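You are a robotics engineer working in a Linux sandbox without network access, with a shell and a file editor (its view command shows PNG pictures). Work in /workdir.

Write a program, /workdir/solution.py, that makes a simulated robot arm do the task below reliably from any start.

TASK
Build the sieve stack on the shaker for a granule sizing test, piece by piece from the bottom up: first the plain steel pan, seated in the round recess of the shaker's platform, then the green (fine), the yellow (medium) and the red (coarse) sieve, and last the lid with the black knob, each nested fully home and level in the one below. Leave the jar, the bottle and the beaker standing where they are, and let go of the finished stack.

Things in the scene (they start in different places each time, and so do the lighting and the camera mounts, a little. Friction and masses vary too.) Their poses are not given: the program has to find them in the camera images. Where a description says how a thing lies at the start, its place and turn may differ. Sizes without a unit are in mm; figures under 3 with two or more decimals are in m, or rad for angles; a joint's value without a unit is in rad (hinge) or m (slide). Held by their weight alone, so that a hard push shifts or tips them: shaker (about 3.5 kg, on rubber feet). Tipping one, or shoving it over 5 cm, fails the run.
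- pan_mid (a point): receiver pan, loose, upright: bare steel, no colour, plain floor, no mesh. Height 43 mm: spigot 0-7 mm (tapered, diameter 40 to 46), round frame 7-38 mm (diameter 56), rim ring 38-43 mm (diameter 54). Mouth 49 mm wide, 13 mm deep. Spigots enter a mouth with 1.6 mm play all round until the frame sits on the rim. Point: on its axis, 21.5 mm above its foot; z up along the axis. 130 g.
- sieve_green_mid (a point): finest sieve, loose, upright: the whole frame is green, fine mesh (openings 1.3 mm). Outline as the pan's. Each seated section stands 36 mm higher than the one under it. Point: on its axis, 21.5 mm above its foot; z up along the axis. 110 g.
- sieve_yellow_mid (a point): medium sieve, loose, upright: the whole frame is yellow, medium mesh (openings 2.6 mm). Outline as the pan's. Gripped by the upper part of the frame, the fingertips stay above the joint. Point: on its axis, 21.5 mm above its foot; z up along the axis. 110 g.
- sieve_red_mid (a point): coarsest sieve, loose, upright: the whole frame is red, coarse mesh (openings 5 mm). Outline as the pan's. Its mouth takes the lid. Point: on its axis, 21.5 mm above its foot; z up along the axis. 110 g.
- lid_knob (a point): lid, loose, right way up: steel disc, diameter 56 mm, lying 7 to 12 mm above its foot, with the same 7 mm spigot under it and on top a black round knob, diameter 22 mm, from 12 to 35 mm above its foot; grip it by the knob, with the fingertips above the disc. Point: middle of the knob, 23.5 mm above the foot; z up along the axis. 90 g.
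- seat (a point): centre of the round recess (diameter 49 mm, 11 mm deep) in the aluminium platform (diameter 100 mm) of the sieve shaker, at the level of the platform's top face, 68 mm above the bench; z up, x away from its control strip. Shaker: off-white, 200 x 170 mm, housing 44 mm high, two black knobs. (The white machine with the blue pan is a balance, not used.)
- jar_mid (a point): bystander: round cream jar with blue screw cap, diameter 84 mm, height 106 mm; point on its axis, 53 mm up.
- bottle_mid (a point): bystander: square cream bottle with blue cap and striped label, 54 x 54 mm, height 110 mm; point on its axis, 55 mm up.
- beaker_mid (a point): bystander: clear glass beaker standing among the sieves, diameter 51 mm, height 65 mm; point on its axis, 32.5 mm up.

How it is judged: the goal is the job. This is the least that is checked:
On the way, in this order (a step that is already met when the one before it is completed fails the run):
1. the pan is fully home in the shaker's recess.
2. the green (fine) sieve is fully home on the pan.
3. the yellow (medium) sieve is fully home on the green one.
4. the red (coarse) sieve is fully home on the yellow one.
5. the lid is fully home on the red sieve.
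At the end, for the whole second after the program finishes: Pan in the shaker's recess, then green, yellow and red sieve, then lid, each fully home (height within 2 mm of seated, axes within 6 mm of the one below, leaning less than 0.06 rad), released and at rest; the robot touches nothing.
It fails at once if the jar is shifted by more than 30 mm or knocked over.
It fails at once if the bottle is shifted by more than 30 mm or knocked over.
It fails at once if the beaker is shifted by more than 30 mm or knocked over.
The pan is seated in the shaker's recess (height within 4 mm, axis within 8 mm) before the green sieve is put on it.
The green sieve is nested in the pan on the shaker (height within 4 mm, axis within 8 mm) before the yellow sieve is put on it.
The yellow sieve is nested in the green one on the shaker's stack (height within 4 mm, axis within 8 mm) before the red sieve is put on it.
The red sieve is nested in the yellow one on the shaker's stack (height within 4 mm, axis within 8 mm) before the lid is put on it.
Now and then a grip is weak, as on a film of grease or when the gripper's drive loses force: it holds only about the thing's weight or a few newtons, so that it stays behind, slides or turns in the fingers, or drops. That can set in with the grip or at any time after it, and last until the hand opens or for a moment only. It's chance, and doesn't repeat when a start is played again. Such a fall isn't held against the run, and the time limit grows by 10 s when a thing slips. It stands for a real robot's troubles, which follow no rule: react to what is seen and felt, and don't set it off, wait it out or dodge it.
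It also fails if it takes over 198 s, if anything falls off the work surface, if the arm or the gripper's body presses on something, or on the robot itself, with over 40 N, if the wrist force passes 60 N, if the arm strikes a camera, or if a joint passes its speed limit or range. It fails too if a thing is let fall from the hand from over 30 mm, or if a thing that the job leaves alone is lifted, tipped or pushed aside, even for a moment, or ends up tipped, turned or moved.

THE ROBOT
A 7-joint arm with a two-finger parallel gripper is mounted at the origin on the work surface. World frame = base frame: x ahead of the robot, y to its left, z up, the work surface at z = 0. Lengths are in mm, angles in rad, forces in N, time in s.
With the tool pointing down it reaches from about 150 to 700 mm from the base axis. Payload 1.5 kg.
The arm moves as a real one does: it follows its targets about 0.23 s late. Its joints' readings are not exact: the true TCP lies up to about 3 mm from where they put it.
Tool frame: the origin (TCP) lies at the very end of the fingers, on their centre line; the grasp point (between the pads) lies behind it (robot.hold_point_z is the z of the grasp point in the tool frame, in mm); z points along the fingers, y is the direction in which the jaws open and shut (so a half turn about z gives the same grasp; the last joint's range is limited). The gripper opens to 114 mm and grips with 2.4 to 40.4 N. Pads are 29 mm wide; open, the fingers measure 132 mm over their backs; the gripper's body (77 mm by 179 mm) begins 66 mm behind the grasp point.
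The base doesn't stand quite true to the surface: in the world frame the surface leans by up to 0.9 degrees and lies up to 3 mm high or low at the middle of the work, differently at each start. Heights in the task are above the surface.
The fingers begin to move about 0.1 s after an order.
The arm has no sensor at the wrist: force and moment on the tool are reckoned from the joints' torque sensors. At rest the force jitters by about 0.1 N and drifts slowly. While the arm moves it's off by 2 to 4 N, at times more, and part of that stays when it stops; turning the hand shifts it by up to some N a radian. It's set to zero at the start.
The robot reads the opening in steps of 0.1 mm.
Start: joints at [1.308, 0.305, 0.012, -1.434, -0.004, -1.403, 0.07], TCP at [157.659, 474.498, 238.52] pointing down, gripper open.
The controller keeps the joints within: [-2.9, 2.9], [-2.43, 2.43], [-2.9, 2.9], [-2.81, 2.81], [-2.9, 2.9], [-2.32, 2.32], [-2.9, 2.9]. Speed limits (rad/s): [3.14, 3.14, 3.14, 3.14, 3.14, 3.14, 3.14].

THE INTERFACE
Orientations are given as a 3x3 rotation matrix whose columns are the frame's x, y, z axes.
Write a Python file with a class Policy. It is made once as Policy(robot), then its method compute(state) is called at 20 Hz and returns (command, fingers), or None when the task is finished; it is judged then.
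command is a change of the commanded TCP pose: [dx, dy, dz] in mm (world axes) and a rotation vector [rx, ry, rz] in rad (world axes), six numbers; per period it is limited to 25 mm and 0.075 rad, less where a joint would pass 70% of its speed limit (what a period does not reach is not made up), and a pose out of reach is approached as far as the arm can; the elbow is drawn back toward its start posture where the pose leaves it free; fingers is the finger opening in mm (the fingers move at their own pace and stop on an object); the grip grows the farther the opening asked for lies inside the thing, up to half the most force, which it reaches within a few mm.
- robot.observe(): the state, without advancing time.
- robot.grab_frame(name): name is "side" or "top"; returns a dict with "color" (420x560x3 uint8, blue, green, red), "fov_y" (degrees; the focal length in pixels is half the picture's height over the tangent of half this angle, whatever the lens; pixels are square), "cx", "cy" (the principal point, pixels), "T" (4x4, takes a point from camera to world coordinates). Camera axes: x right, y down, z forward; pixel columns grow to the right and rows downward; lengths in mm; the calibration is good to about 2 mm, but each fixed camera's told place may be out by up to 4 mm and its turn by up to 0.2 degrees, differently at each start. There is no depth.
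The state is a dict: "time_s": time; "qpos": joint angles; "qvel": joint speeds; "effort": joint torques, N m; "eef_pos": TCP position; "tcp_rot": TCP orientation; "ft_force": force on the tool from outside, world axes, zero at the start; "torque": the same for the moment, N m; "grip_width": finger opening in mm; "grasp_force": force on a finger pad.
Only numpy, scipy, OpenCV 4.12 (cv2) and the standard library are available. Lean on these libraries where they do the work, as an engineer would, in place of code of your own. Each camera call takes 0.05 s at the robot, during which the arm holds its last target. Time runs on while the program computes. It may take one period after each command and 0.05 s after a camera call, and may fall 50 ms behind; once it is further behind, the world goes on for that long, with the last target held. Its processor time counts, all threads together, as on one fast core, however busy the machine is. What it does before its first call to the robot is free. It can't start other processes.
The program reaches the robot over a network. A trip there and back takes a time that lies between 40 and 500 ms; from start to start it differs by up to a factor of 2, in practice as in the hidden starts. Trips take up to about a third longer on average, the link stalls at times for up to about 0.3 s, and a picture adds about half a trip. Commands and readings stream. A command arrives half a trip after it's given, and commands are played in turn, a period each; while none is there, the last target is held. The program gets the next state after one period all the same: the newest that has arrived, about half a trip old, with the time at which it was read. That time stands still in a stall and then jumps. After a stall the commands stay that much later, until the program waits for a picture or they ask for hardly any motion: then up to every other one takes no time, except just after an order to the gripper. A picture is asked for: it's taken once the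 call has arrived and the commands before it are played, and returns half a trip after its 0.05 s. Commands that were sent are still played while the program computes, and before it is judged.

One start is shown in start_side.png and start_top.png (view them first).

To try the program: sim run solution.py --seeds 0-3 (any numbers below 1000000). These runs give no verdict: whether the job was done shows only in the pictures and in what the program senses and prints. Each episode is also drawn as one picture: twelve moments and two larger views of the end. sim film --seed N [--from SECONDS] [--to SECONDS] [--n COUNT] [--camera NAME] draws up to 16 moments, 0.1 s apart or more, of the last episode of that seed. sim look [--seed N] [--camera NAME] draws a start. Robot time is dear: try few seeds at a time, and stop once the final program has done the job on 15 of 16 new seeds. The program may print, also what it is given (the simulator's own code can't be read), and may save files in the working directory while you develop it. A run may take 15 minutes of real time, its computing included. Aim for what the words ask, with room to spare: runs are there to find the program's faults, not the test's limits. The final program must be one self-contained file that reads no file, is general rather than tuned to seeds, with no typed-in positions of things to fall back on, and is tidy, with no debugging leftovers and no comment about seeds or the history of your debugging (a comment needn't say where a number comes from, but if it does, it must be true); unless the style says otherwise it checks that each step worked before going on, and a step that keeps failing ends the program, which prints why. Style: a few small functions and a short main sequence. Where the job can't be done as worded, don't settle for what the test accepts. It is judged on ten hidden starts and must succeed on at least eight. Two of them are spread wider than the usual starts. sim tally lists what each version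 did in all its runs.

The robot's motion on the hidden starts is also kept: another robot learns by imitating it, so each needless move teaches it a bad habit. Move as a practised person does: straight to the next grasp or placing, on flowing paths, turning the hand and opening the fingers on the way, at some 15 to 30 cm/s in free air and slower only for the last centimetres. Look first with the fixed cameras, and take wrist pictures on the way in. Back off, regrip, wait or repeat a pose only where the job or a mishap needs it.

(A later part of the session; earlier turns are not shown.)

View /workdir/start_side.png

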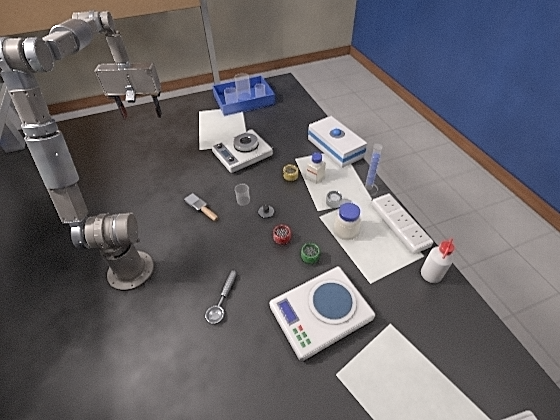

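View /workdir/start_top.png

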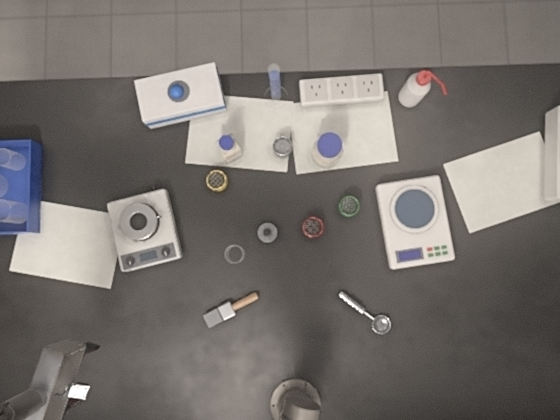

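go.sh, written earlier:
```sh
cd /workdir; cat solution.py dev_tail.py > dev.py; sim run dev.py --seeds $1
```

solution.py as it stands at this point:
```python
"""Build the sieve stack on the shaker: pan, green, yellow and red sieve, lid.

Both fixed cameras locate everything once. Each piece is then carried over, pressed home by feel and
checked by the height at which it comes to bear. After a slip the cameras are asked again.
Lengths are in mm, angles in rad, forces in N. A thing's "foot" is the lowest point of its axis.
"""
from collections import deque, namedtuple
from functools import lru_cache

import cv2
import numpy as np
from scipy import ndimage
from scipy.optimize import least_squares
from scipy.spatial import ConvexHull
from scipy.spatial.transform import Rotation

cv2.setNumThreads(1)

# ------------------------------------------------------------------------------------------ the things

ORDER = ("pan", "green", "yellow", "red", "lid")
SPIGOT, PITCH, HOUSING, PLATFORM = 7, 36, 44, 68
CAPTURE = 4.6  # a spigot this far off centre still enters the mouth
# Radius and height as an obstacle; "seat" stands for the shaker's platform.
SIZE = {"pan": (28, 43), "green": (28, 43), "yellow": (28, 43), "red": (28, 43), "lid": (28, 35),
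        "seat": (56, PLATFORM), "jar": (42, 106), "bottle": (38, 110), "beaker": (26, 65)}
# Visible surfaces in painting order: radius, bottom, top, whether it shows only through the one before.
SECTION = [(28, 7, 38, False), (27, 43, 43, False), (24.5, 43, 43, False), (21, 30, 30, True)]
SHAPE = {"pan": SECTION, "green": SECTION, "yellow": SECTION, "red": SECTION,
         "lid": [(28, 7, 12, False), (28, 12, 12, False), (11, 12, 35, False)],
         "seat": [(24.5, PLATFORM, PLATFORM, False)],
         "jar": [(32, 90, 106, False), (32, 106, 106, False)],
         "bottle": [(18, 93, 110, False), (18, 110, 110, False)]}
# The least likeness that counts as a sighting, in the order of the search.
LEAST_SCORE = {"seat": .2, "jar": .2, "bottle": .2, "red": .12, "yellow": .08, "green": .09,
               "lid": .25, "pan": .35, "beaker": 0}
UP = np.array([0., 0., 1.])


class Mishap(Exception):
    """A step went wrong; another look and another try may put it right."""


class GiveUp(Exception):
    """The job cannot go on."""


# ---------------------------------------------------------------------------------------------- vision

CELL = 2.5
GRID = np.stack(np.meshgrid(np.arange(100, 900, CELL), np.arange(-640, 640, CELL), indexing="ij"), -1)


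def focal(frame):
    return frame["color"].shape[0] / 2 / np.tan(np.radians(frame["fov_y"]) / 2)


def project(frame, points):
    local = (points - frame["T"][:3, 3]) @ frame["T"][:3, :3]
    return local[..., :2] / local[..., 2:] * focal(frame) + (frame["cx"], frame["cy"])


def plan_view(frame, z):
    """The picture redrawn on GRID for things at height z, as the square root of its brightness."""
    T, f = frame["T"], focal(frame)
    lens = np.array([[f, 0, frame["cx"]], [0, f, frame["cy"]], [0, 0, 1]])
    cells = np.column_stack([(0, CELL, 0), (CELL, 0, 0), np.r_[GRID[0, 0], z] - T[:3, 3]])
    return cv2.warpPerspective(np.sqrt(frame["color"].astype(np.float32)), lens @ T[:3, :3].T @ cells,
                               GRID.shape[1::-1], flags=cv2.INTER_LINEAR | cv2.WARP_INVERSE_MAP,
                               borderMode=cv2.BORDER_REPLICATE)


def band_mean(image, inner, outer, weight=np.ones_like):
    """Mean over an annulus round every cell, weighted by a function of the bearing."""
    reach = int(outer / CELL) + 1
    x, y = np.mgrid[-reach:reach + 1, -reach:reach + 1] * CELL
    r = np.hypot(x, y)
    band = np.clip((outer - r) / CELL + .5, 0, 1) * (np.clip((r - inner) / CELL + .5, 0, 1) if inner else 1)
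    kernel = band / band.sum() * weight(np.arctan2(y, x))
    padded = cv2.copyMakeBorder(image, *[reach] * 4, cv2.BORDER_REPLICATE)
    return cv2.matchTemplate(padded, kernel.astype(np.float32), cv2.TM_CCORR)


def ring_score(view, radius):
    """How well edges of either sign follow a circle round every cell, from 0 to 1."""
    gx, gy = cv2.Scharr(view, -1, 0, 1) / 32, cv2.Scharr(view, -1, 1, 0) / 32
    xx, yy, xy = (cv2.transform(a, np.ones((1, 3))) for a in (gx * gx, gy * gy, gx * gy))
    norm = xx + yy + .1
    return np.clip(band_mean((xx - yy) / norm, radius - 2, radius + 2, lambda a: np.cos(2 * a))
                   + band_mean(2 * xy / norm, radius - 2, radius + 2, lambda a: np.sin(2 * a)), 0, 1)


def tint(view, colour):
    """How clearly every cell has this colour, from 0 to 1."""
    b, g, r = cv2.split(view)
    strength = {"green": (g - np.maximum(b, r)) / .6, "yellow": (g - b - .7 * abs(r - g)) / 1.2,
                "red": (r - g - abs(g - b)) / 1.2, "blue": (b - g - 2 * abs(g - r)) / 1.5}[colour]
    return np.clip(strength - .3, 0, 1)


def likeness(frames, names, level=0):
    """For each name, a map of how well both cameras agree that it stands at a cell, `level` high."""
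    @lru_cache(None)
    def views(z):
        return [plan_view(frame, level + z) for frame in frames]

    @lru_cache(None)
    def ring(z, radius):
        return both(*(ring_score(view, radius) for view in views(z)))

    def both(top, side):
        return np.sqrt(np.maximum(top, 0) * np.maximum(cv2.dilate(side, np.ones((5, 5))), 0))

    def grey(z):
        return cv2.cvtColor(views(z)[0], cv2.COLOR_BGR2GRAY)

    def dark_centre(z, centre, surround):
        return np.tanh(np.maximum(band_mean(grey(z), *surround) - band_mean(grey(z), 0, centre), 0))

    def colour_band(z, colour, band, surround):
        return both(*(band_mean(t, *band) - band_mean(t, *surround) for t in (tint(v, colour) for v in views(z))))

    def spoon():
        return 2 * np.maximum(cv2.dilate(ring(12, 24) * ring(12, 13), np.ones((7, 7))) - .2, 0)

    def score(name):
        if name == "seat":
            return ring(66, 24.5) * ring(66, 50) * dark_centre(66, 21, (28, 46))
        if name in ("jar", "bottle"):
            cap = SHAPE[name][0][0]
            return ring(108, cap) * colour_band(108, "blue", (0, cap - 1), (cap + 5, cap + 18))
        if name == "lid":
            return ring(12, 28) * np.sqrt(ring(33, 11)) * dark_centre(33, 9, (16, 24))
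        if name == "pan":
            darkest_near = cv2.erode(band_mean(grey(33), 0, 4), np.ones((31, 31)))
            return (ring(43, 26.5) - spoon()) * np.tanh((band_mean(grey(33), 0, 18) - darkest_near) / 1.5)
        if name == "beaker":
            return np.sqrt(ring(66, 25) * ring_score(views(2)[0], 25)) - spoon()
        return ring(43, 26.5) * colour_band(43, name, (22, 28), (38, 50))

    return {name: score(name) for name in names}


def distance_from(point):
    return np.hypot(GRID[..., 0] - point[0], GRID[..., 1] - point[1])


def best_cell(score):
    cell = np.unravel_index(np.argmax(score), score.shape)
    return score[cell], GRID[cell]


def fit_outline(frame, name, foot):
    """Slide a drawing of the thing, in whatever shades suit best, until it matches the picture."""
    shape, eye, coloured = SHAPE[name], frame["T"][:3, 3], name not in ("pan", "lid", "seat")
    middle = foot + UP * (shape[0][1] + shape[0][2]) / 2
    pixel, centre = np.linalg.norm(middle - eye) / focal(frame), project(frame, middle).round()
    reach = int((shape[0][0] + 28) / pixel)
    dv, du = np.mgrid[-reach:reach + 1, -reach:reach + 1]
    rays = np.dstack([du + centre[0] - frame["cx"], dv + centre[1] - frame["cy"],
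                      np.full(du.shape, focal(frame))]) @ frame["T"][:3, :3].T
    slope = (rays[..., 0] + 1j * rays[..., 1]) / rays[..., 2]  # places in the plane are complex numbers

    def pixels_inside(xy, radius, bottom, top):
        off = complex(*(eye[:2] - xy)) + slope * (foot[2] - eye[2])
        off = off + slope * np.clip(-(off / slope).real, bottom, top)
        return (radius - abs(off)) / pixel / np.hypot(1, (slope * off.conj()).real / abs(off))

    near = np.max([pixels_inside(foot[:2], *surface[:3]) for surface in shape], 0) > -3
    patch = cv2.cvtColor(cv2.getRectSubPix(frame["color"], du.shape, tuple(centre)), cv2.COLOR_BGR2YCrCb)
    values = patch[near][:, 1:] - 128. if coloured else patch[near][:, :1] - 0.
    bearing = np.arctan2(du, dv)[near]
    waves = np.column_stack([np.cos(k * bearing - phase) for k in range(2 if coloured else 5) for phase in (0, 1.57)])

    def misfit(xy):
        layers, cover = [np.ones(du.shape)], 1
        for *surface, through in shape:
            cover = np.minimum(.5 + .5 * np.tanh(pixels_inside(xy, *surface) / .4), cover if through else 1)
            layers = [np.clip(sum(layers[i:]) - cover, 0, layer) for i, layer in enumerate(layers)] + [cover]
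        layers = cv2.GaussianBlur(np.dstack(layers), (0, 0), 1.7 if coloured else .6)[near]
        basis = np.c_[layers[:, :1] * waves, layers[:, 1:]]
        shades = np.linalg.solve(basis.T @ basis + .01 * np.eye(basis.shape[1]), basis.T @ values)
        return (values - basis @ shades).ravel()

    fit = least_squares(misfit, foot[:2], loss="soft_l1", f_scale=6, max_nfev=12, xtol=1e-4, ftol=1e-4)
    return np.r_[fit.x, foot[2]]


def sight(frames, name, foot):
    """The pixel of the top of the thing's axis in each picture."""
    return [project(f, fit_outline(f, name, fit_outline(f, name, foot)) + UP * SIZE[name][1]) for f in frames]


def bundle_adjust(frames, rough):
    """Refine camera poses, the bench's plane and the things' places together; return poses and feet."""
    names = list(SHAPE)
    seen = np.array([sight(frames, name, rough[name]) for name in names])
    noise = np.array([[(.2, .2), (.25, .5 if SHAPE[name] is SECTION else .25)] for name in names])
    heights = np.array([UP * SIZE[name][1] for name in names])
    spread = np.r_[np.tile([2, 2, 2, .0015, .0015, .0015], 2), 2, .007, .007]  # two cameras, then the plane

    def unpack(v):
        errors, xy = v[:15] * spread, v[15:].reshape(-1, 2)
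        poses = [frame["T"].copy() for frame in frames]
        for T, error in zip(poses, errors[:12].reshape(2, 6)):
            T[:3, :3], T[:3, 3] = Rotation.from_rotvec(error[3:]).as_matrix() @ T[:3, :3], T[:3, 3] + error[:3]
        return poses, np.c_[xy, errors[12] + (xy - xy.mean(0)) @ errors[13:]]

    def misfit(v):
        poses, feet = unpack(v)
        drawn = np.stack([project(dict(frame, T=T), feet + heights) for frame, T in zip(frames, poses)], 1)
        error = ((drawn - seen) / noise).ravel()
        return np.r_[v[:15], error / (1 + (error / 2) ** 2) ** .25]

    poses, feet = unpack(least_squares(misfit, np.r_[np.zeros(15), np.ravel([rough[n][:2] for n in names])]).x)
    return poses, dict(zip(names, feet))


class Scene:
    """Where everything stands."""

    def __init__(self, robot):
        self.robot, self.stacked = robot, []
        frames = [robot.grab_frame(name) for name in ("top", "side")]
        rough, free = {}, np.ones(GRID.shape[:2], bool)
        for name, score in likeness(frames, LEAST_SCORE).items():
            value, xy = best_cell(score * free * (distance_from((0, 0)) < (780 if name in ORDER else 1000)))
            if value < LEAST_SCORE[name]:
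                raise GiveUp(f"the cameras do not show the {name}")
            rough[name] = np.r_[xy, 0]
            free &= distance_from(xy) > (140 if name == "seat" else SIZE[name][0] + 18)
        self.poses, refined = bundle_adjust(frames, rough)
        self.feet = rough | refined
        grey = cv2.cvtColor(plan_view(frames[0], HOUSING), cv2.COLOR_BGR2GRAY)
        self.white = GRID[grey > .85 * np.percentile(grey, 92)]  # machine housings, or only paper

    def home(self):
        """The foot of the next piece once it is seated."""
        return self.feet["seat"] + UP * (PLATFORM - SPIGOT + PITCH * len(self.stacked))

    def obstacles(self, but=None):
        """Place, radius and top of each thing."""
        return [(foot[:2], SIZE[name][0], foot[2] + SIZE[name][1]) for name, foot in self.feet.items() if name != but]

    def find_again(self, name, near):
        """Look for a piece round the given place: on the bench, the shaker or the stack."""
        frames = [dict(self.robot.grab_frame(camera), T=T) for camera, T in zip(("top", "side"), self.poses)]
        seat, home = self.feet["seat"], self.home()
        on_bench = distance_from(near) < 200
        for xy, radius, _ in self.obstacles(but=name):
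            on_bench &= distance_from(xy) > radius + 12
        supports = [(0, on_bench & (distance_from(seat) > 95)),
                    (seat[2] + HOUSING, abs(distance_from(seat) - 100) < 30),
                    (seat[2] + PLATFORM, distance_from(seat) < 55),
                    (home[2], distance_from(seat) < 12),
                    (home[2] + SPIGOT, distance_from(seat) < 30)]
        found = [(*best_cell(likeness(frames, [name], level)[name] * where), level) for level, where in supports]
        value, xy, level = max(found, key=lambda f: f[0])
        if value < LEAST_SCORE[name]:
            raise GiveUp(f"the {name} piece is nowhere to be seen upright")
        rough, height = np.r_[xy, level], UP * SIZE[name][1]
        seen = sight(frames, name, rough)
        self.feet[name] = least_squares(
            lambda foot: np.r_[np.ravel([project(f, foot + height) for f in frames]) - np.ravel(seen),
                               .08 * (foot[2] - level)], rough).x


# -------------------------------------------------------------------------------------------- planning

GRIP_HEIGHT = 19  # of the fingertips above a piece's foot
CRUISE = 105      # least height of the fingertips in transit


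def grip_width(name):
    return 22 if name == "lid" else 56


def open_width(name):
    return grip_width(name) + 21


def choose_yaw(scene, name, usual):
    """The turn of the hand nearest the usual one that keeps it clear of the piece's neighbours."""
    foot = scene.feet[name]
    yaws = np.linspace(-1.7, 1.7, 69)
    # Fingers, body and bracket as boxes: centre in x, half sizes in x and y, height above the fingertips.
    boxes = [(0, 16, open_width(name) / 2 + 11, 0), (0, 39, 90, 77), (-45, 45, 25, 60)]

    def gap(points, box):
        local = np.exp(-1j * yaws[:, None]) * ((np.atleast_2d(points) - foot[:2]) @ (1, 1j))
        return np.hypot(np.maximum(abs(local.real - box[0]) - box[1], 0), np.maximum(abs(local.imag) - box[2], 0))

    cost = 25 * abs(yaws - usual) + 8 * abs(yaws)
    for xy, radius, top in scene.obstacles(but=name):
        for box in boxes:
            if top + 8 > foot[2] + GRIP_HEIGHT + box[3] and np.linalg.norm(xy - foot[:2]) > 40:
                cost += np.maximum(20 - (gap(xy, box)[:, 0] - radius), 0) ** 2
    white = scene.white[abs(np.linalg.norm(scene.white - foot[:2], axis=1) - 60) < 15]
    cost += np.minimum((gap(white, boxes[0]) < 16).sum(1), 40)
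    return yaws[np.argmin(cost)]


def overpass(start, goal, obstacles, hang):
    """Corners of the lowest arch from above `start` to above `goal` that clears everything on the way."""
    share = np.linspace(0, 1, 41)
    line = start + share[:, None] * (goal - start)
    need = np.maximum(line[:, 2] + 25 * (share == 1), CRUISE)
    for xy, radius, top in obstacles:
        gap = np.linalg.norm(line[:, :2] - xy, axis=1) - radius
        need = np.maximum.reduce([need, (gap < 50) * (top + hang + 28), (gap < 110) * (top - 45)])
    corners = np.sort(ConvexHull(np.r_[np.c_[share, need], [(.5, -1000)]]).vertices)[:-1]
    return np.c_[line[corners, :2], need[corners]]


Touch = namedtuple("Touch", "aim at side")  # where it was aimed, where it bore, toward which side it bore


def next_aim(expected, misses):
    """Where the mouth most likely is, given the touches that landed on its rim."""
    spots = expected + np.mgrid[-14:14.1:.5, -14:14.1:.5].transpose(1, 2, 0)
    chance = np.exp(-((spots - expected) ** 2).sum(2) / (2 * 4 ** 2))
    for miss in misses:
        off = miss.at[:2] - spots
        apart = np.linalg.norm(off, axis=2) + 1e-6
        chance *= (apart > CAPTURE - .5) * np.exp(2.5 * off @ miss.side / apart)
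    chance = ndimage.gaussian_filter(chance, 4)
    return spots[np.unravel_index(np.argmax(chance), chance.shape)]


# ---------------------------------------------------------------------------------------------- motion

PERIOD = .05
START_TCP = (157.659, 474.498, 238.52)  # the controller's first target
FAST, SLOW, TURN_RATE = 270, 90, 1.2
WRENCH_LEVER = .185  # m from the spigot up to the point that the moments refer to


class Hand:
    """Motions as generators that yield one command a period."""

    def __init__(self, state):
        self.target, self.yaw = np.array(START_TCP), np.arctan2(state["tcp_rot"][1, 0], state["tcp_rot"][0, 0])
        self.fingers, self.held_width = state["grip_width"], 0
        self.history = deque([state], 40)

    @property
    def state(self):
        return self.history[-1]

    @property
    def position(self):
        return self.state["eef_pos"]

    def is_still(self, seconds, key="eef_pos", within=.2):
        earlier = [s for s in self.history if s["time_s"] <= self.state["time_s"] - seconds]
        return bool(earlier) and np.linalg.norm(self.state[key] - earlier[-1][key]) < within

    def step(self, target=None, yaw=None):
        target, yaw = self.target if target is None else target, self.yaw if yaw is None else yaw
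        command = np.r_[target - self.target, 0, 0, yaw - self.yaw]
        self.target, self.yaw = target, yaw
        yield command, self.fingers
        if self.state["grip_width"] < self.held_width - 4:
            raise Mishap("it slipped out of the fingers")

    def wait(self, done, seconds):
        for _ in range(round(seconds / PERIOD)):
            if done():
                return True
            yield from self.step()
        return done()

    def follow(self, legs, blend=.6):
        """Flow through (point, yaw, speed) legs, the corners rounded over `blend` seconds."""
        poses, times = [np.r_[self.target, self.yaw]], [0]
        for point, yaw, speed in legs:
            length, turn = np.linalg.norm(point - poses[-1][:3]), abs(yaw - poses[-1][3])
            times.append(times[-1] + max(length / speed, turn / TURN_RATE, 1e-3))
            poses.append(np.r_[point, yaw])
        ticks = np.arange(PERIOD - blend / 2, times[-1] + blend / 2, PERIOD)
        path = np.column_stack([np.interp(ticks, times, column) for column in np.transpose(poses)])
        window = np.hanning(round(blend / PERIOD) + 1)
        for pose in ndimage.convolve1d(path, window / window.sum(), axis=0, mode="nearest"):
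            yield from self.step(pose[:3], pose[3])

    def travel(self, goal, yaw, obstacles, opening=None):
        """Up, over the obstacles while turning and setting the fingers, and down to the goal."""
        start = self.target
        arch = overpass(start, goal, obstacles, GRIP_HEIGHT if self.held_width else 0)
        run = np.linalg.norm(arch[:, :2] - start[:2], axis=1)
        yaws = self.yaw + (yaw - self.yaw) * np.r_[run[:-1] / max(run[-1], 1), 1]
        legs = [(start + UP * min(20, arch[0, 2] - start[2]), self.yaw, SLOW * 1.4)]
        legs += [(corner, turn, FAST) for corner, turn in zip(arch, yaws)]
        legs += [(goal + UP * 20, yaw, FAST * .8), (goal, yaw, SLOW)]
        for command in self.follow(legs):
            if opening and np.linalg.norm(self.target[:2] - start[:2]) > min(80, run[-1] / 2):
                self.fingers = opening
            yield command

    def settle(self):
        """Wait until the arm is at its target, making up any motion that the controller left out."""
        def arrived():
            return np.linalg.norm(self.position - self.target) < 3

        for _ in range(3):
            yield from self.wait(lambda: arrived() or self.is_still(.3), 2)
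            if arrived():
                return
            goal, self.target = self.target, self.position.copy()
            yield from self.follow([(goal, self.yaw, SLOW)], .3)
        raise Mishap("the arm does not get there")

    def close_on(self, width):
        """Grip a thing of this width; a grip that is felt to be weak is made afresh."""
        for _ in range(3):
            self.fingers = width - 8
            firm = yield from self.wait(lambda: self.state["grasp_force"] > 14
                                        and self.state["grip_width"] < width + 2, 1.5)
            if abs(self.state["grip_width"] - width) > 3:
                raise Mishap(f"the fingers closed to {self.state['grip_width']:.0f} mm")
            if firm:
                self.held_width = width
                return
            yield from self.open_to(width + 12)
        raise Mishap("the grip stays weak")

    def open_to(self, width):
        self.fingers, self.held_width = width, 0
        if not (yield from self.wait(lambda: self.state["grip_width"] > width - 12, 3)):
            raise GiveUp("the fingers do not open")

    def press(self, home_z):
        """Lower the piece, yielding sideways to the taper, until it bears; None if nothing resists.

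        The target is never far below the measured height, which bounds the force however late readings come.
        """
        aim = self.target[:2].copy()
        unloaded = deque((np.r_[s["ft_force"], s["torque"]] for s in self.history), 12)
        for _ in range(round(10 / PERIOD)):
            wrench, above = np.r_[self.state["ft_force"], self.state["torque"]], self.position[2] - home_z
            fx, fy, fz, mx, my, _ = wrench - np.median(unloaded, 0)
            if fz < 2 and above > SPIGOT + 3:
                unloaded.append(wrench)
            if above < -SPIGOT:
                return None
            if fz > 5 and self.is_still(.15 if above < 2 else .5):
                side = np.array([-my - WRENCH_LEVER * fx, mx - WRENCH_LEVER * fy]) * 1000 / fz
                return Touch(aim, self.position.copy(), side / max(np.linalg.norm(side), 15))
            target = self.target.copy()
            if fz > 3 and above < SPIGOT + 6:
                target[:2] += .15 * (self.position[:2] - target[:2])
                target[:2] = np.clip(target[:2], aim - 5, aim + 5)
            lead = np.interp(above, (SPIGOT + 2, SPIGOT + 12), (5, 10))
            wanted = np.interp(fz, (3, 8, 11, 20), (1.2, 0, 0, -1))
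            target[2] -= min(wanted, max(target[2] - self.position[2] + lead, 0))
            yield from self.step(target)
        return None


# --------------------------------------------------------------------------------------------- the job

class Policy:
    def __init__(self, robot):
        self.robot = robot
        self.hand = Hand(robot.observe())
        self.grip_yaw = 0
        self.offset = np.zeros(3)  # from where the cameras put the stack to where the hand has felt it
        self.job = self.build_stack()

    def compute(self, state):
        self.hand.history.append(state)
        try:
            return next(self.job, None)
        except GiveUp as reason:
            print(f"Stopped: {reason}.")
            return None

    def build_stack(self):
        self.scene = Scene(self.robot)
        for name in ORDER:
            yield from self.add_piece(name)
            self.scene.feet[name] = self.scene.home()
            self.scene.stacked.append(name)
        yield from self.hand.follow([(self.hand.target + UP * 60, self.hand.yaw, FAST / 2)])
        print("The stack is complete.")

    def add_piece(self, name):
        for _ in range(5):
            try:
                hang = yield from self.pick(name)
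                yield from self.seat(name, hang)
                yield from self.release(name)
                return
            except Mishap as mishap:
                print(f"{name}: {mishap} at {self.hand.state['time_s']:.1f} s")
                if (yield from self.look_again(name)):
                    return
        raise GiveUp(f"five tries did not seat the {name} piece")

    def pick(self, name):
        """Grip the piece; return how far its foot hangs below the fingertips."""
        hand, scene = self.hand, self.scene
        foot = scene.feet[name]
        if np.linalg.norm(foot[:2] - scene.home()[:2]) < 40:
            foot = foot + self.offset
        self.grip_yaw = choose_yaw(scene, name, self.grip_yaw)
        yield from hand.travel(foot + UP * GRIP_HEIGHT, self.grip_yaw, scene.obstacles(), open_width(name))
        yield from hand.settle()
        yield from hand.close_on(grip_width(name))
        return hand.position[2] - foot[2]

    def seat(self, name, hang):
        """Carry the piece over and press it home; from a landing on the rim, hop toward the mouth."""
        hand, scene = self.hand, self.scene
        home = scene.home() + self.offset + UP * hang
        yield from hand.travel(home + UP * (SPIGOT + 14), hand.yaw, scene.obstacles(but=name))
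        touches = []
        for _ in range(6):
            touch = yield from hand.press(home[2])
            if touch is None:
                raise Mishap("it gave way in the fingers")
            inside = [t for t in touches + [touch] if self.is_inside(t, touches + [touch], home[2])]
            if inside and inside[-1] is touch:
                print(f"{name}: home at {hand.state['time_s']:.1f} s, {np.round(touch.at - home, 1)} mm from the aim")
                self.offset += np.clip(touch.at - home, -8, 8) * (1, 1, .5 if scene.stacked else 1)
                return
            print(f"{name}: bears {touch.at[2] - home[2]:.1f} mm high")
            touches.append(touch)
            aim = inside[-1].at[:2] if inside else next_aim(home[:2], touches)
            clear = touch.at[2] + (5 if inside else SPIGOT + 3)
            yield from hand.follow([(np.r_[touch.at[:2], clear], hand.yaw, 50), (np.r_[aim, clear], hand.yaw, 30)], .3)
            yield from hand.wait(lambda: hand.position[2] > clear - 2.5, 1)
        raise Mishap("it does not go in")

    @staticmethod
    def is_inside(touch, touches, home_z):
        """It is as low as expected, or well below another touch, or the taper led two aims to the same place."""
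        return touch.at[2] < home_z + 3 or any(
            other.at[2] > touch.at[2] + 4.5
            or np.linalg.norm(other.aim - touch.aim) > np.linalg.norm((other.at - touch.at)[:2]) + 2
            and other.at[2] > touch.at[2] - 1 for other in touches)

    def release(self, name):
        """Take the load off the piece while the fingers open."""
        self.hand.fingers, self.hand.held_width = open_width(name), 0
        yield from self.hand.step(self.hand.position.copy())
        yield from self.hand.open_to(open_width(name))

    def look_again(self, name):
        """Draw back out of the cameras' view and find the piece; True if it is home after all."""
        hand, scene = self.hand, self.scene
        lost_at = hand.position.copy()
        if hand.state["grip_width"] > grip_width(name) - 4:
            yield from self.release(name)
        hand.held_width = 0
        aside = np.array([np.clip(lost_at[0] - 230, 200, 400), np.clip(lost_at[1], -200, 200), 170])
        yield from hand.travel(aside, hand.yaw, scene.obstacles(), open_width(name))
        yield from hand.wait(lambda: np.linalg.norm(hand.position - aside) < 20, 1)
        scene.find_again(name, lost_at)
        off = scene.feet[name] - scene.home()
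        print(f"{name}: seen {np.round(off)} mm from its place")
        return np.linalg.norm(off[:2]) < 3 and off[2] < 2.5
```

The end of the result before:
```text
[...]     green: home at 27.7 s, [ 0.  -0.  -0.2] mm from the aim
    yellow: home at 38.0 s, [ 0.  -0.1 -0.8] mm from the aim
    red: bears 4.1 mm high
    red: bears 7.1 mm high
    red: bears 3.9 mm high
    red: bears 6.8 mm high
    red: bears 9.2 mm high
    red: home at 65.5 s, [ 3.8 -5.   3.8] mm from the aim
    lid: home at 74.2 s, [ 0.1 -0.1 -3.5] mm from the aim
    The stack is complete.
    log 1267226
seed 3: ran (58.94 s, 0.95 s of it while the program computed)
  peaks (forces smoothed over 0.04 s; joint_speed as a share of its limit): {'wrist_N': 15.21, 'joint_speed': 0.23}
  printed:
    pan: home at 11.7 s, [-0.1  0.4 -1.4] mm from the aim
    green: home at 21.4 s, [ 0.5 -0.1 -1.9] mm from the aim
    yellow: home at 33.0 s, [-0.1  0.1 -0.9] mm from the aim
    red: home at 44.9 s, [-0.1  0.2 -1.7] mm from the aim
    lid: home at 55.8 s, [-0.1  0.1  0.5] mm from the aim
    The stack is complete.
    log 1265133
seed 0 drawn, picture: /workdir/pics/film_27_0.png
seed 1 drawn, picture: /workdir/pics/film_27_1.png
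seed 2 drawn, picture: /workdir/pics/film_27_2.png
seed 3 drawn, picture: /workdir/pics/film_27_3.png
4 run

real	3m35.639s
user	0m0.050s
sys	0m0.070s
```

```bash
cd /workdir; cat > plot.py <<'E'
import pickle,sys,numpy as np,cv2
log,fr=pickle.load(open('logs/%s.pk'%sys.argv[1],'rb'))
t0,t1=(float(sys.argv[2]),float(sys.argv[3])) if len(sys.argv)>2 else (0,999)
log=[l for l in log if t0<=l[2]['time_s']<=t1]
t=np.array([l[2]['time_s'] for l in log]);C=np.array([l[0] for l in log]);g=lambda k:np.array([l[2][k] for l in log])
P=g('eef_pos');W,H=1900,230
def panel(ys,name):
    im=np.full((H,W,3),255,np.uint8);lo,hi=np.min(ys),np.max(ys)+1e-3
    for v in np.linspace(lo,hi,6):
        y=int(H-10-(v-lo)/(hi-lo)*(H-20));cv2.line(im,(50,y),(W,y),(220,)*3);cv2.putText(im,'%.1f'%v,(0,y+4),0,.4,(0,0,0))
    for s in np.arange(np.ceil(t[0]),t[-1],1 if t[-1]-t[0]<30 else 2):
        x=int(50+(s-t[0])/(t[-1]-t[0])*(W-55));cv2.line(im,(x,0),(x,H),(220,)*3);cv2.putText(im,'%d'%s,(x,H-1),0,.35,(0,0,0))
    for y,c in zip(ys,[(0,0,255),(0,160,0),(255,0,0),(0,0,0)]):
        cv2.polylines(im,[np.c_[50+(t-t[0])/(t[-1]-t[0])*(W-55),H-10-(y-lo)/(hi-lo)*(H-20)].astype(np.int32)],False,c,1,cv2.LINE_AA)
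    cv2.putText(im,name,(60,14),0,.5,(0,0,0));return im
cv2.imwrite('pics/p.png',np.vstack([panel([C[:,2],P[:,2]],'z'),panel([C[:,0]-C[-1,0],P[:,0]-C[-1,0],C[:,1]-C[-1,1],P[:,1]-C[-1,1]],'xy'),panel(g('ft_force').T,'F'),panel(g('torque').T,'T'),panel([g('grip_width').clip(0,80),g('grasp_force')],'grip')]))
E
python3 plot.py 1244908 0 27; cp pics/p.png pics/p1.png; python3 plot.py 1267226 45 66
```

View /workdir/pics/p1.png

View /workdir/pics/p.png

View /workdir/pics/film_27_2.png

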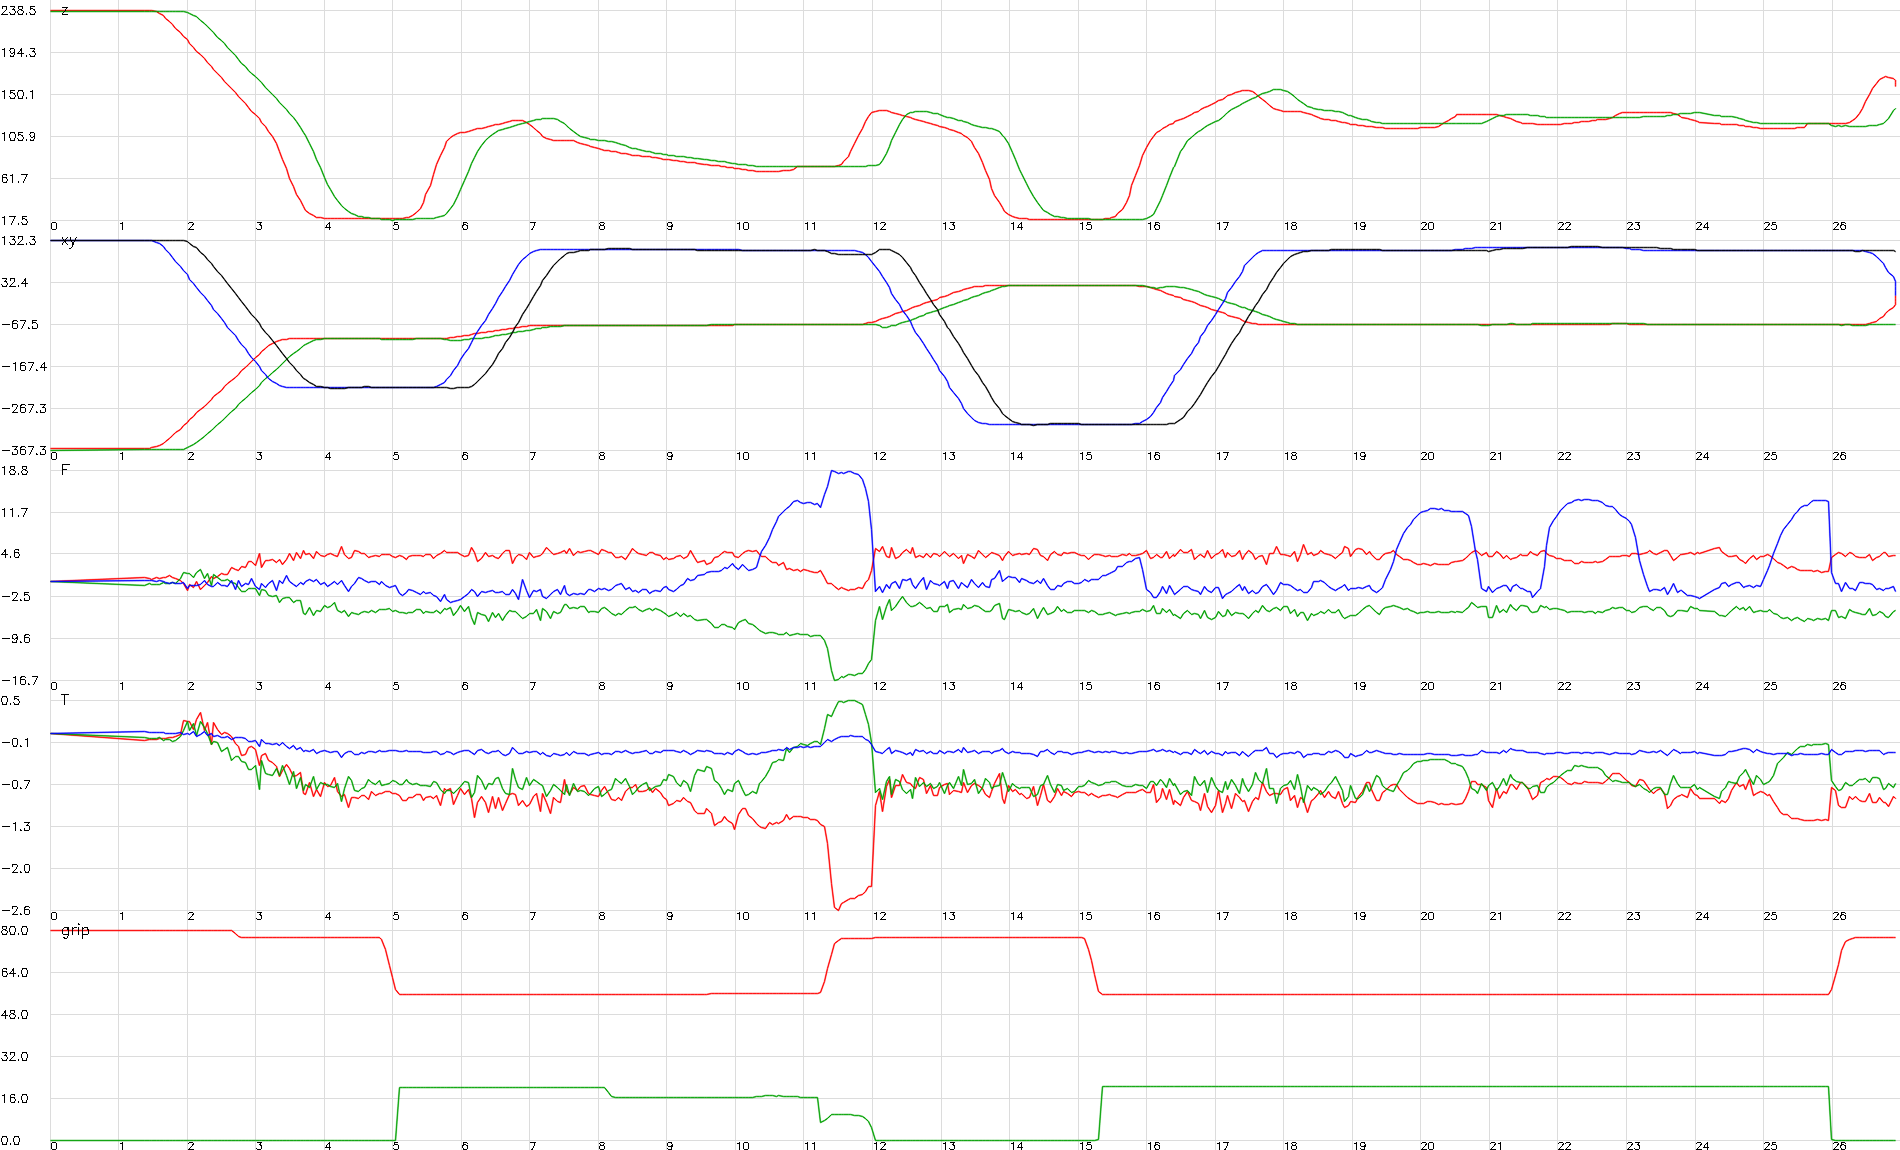

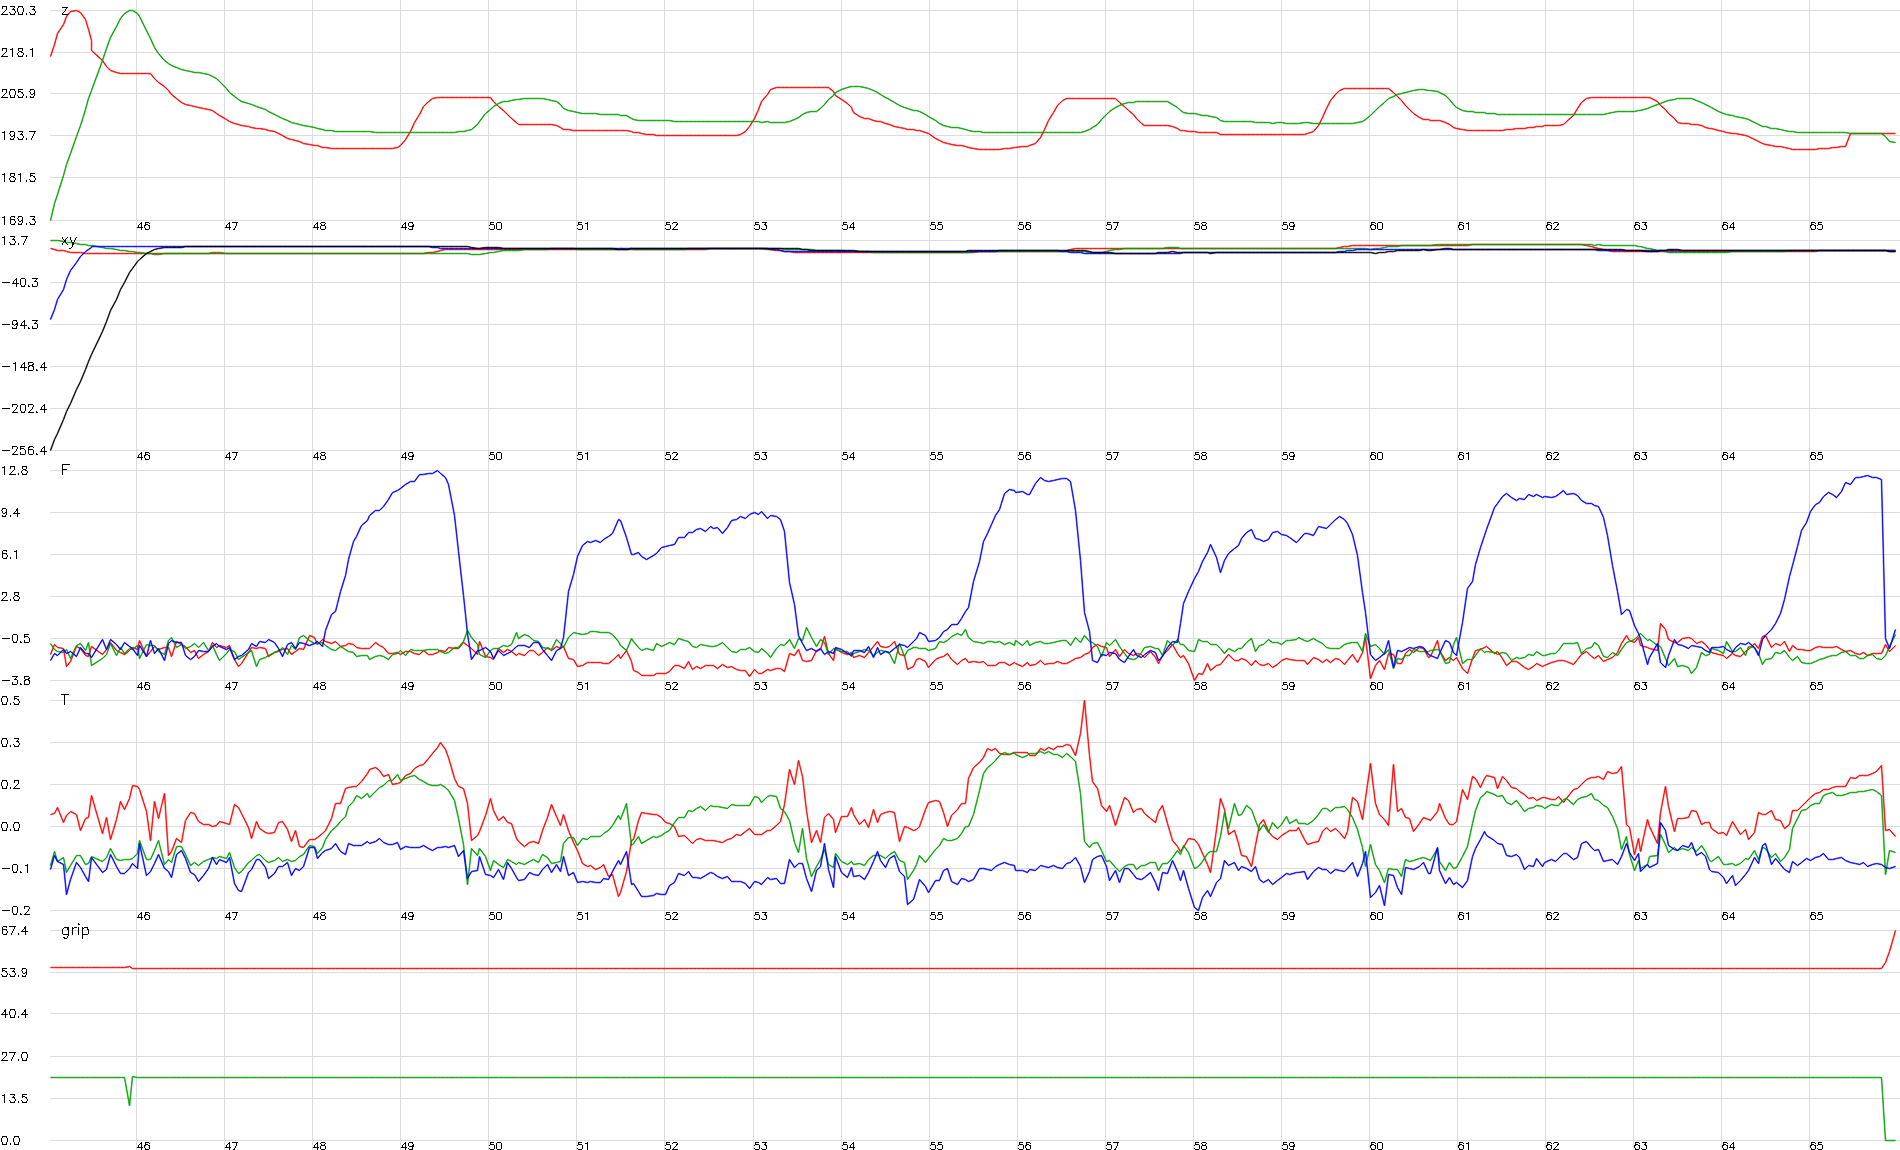

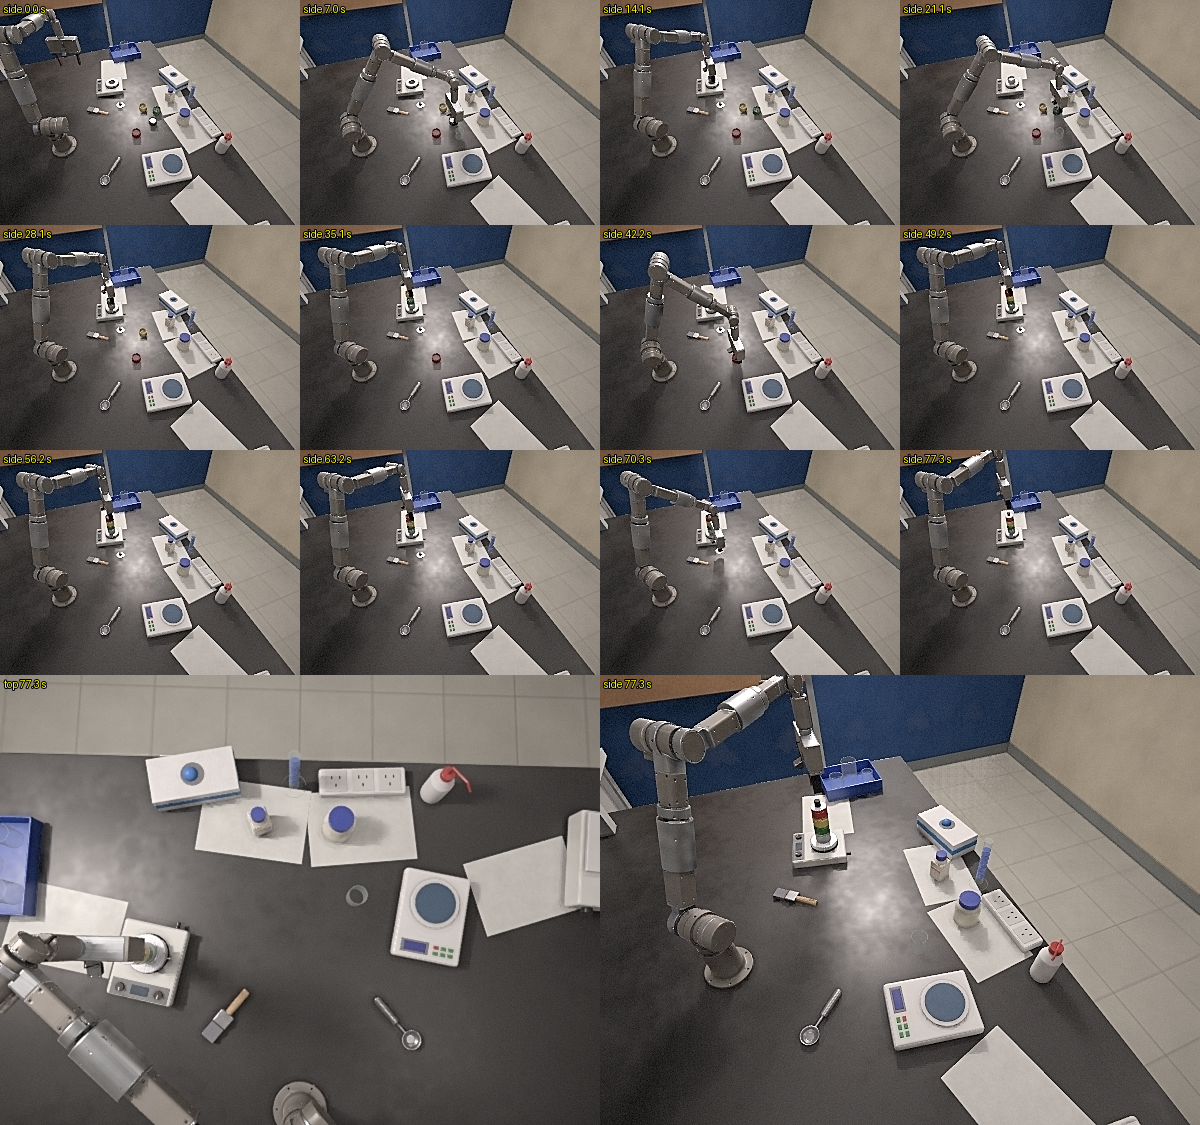

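```bash
cd /workdir; python3 - <<'E'
s=open('solution.py').read()
def rep(a,b):
    global s
    assert s.count(a)==1,a
    s=s.replace(a,b)
rep("GRIP_HEIGHT = 19 ","GRIP_HEIGHT = 21 ")
rep('''            return np.linalg.norm(self.position - self.target) < 3
''','''            return np.linalg.norm((self.position - self.target) / (3, 3, 7)) < 1
''')
rep('''            if above < -SPIGOT:
                return None
            if fz > 5 and self.is_still(.15 if above < 2 else .5):''','''            if above < -5:
                return None
            if fz > 5 and self.is_still(.1 if above < 2.5 else .4):''')
rep('''            lead = np.interp(above, (SPIGOT + 2, SPIGOT + 12), (5, 10))
            wanted = np.interp(fz, (3, 8, 11, 20), (1.2, 0, 0, -1))
            target[2] -= min(wanted, max(target[2] - self.position[2] + lead, 0))
''','''            lowest = home_z + np.clip(above - 6, -7, SPIGOT)
            target[2] -= min(np.interp(fz, (3, 8, 11, 20), (1, 0, 0, -1)), max(target[2] - lowest, 0))
''')
rep("for _ in range(round(10 / PERIOD)):","for _ in range(round(6 / PERIOD)):")
rep("if fz < 2 and above > SPIGOT + 3:","if fz < 2 and above > SPIGOT + 2:")
rep("The target is never far below the measured height, which bounds the force however late readings come.","Below the rim the target keeps near the measured height, which bounds the force however late readings come.")
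rep("home + UP * (SPIGOT + 14)","home + UP * (SPIGOT + 12)")
rep('''                self.offset += np.clip(touch.at - home, -8, 8) * (1, 1, .5 if scene.stacked else 1)
''','''                self.offset += np.clip(touch.at - home, -4, 4) * (1, 1, 1 / (len(scene.stacked) + 1.4))
''')
rep("touch.at[2] < home_z + 3 or any(\n            other.at[2] > touch.at[2] + 4.5","touch.at[2] < home_z + 3.8 or any(\n            other.at[2] > touch.at[2] + 2.8")
rep("self.hand.step(self.hand.position.copy())","self.hand.step(self.hand.position + UP)")
open('solution.py','w').write(s)
E
bash go.sh 4-11
```

```text
seed 4: ran (50.3 s, 1.21 s of it while the program computed)
  peaks (forces smoothed over 0.04 s; joint_speed as a share of its limit): {'wrist_N': 15.76, 'joint_speed': 0.56}
  printed:
    pan: home at 12.6 s, [-0.2  1.1 -1.5] mm from the aim
    green: home at 20.8 s, [1.8 0.1 0.2] mm from the aim
    yellow: home at 29.4 s, [1.5 0.3 0. ] mm from the aim
    red: home at 37.8 s, [ 0.2 -0.   0. ] mm from the aim
    lid: home at 47.2 s, [ 0.3 -0.  -0.4] mm from the aim
    The stack is complete.
    log 1273408
seed 5: ran (62.68 s, 2.39 s of it while the program computed)
  peaks (forces smoothed over 0.04 s; joint_speed as a share of its limit): {'wrist_N': 17.07, 'joint_speed': 0.32}
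  printed:
    pan: it slipped out of the fingers at 7.5 s
    pan: seen [177. 344. -57.] mm from its place
    pan: home at 17.8 s, [ 0.  -0.   0.2] mm from the aim
    green: home at 25.2 s, [ 0.  -0.2 -0.3] mm from the aim
    yellow: home at 34.4 s, [ 0.2 -0.3 -1.9] mm from the aim
    red: home at 42.6 s, [-0.  -0.1 -0.3] mm from the aim
    lid: it slipped out of the fingers at 48.5 s
    lid: seen [ 149.  427. -202.] mm from its place
    lid: home at 59.5 s, [ 1.  -0.5 -2.2] mm from the aim
    The stack is complete.
    log 1255552
seed 6: ran (83.01 s, 1.27 s of it while the program computed)
  peaks (forces smoothed over 0.04 s; joint_speed as a share of its limit): {'wrist_N': 16.16, 'joint_speed': 0.47}
  printed:
    pan: home at 9.3 s, [ 0.1 -0.   0.5] mm from the aim
    green: home at 18.4 s, [0.4 0.4 1.4] mm from the aim
    yellow: home at 29.3 s, [1.6 0.5 0.8] mm from the aim
    red: it slipped out of the fingers at 34.0 s
    red: seen [ 165. -172. -179.] mm from its place
    red: it gave way in the fingers at 43.8 s
    red: seen [-1. -1.  6.] mm from its place
    red: bears 5.9 mm high
    red: bears 6.0 mm high
    red: bears 5.9 mm high
    red: bears 12.3 mm high
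    red: home at 70.6 s, [ 8.2 -3.1  5.9] mm from the aim
    lid: home at 80.0 s, [ 0.1 -0.1 -1.1] mm from the aim
    The stack is complete.
    log 1260671
seed 7: ran (63.73 s, 1.48 s of it while the program computed)
  peaks (forces smoothed over 0.04 s; joint_speed as a share of its limit): {'wrist_N': 20.14, 'joint_speed': 0.23}
  printed:
    pan: home at 10.5 s, [-0.3  0.2 -1.8] mm from the aim
    green: home at 18.5 s, [-0.3 -0.9  1.9] mm from the aim
    yellow: home at 28.1 s, [-0.1  0.  -3.9] mm from the aim
    red: it slipped out of the fingers at 32.8 s
    red: seen [ -49.  164. -163.] mm from its place
    red: bears 5.7 mm high
    red: bears 12.4 mm high
    red: home at 50.5 s, [ 0.5 -0.6  5.8] mm from the aim
    lid: home at 60.4 s, [ 0.3 -0.3 -2.9] mm from the aim
    The stack is complete.
    log 1248666
seed 8: ran (54.75 s, 0.44 s of it while the program computed)
  peaks (forces smoothed over 0.04 s; joint_speed as a share of its limit): {'wrist_N': 16.62, 'joint_speed': 0.21}
  printed:
    pan: home at 12.4 s, [-1.   1.7  1.2] mm from the aim
    green: home at 22.5 s, [ 0.1 -0.   0.5] mm from the aim
    yellow: home at 33.3 s, [ 0.2 -0.  -0.3] mm from the aim
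    red: home at 42.2 s, [ 0.1 -0.1 -0.2] mm from the aim
    lid: home at 51.6 s, [ 0.7  0.2 -0.3] mm from the aim
    The stack is complete.
    log 1259437
seed 9: ran (56.42 s, 0.7 s of it while the program computed)
  peaks (forces smoothed over 0.04 s; joint_speed as a share of its limit): {'wrist_N': 15.33, 'joint_speed': 0.29}
  printed:
    pan: home at 9.9 s, [-0.  -0.   1.2] mm from the aim
    green: home at 20.1 s, [ 0.4 -0.3  0.5] mm from the aim
    yellow: it slipped out of the fingers at 25.1 s
    yellow: seen [ -46.  329. -131.] mm from its place
    yellow: home at 34.8 s, [-0.   0.   1.9] mm from the aim
    red: home at 43.3 s, [ 0.  -0.  -0.9] mm from the aim
    lid: home at 53.5 s, [-0.1  0.  -0.6] mm from the aim
    The stack is complete.
    log 1269152
seed 10: ran (52.79 s, 0.42 s of it while the program computed)
  peaks (forces smoothed over 0.04 s; joint_speed as a share of its limit): {'wrist_N': 16.33, 'joint_speed': 0.22}
  printed:
    pan: home at 9.0 s, [0.2 0.  0.1] mm from the aim
    green: bears 6.0 mm high
    green: bears 12.2 mm high
    green: home at 25.3 s, [1.5 1.  6. ] mm from the aim
    yellow: home at 32.9 s, [ 0.1 -0.1 -0.7] mm from the aim
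    red: home at 40.6 s, [ 0.  -0.1 -1.2] mm from the aim
    lid: home at 49.9 s, [ 1.   0.2 -0.4] mm from the aim
    The stack is complete.
    log 1277294
seed 11: ran (51.33 s, 0.44 s of it while the program computed)
  peaks (forces smoothed over 0.04 s; joint_speed as a share of its limit): {'wrist_N': 15.18, 'joint_speed': 0.22}
  printed:
    pan: home at 10.2 s, [-0.4  1.1 -0.6] mm from the aim
    green: home at 19.5 s, [ 0.1 -0.   0.2] mm from the aim
    yellow: home at 29.7 s, [ 0.1 -0.  -0.1] mm from the aim
    red: home at 37.9 s, [ 0.4  0.  -0.5] mm from the aim
    lid: home at 48.0 s, [ 0.2 -0.  -0.7] mm from the aim
    The stack is complete.
    log 1271221
seed 4 drawn, picture: /workdir/pics/film_35_4.png
seed 5 drawn, picture: /workdir/pics/film_35_5.png
seed 6 drawn, picture: /workdir/pics/film_35_6.png
seed 7 drawn, picture: /workdir/pics/film_35_7.png
seed 8 drawn, picture: /workdir/pics/film_35_8.png
seed 9 drawn, picture: /workdir/pics/film_35_9.png
seed 10 drawn, picture: /workdir/pics/film_35_10.png
seed 11 drawn, picture: /workdir/pics/film_35_11.png
8 run
```

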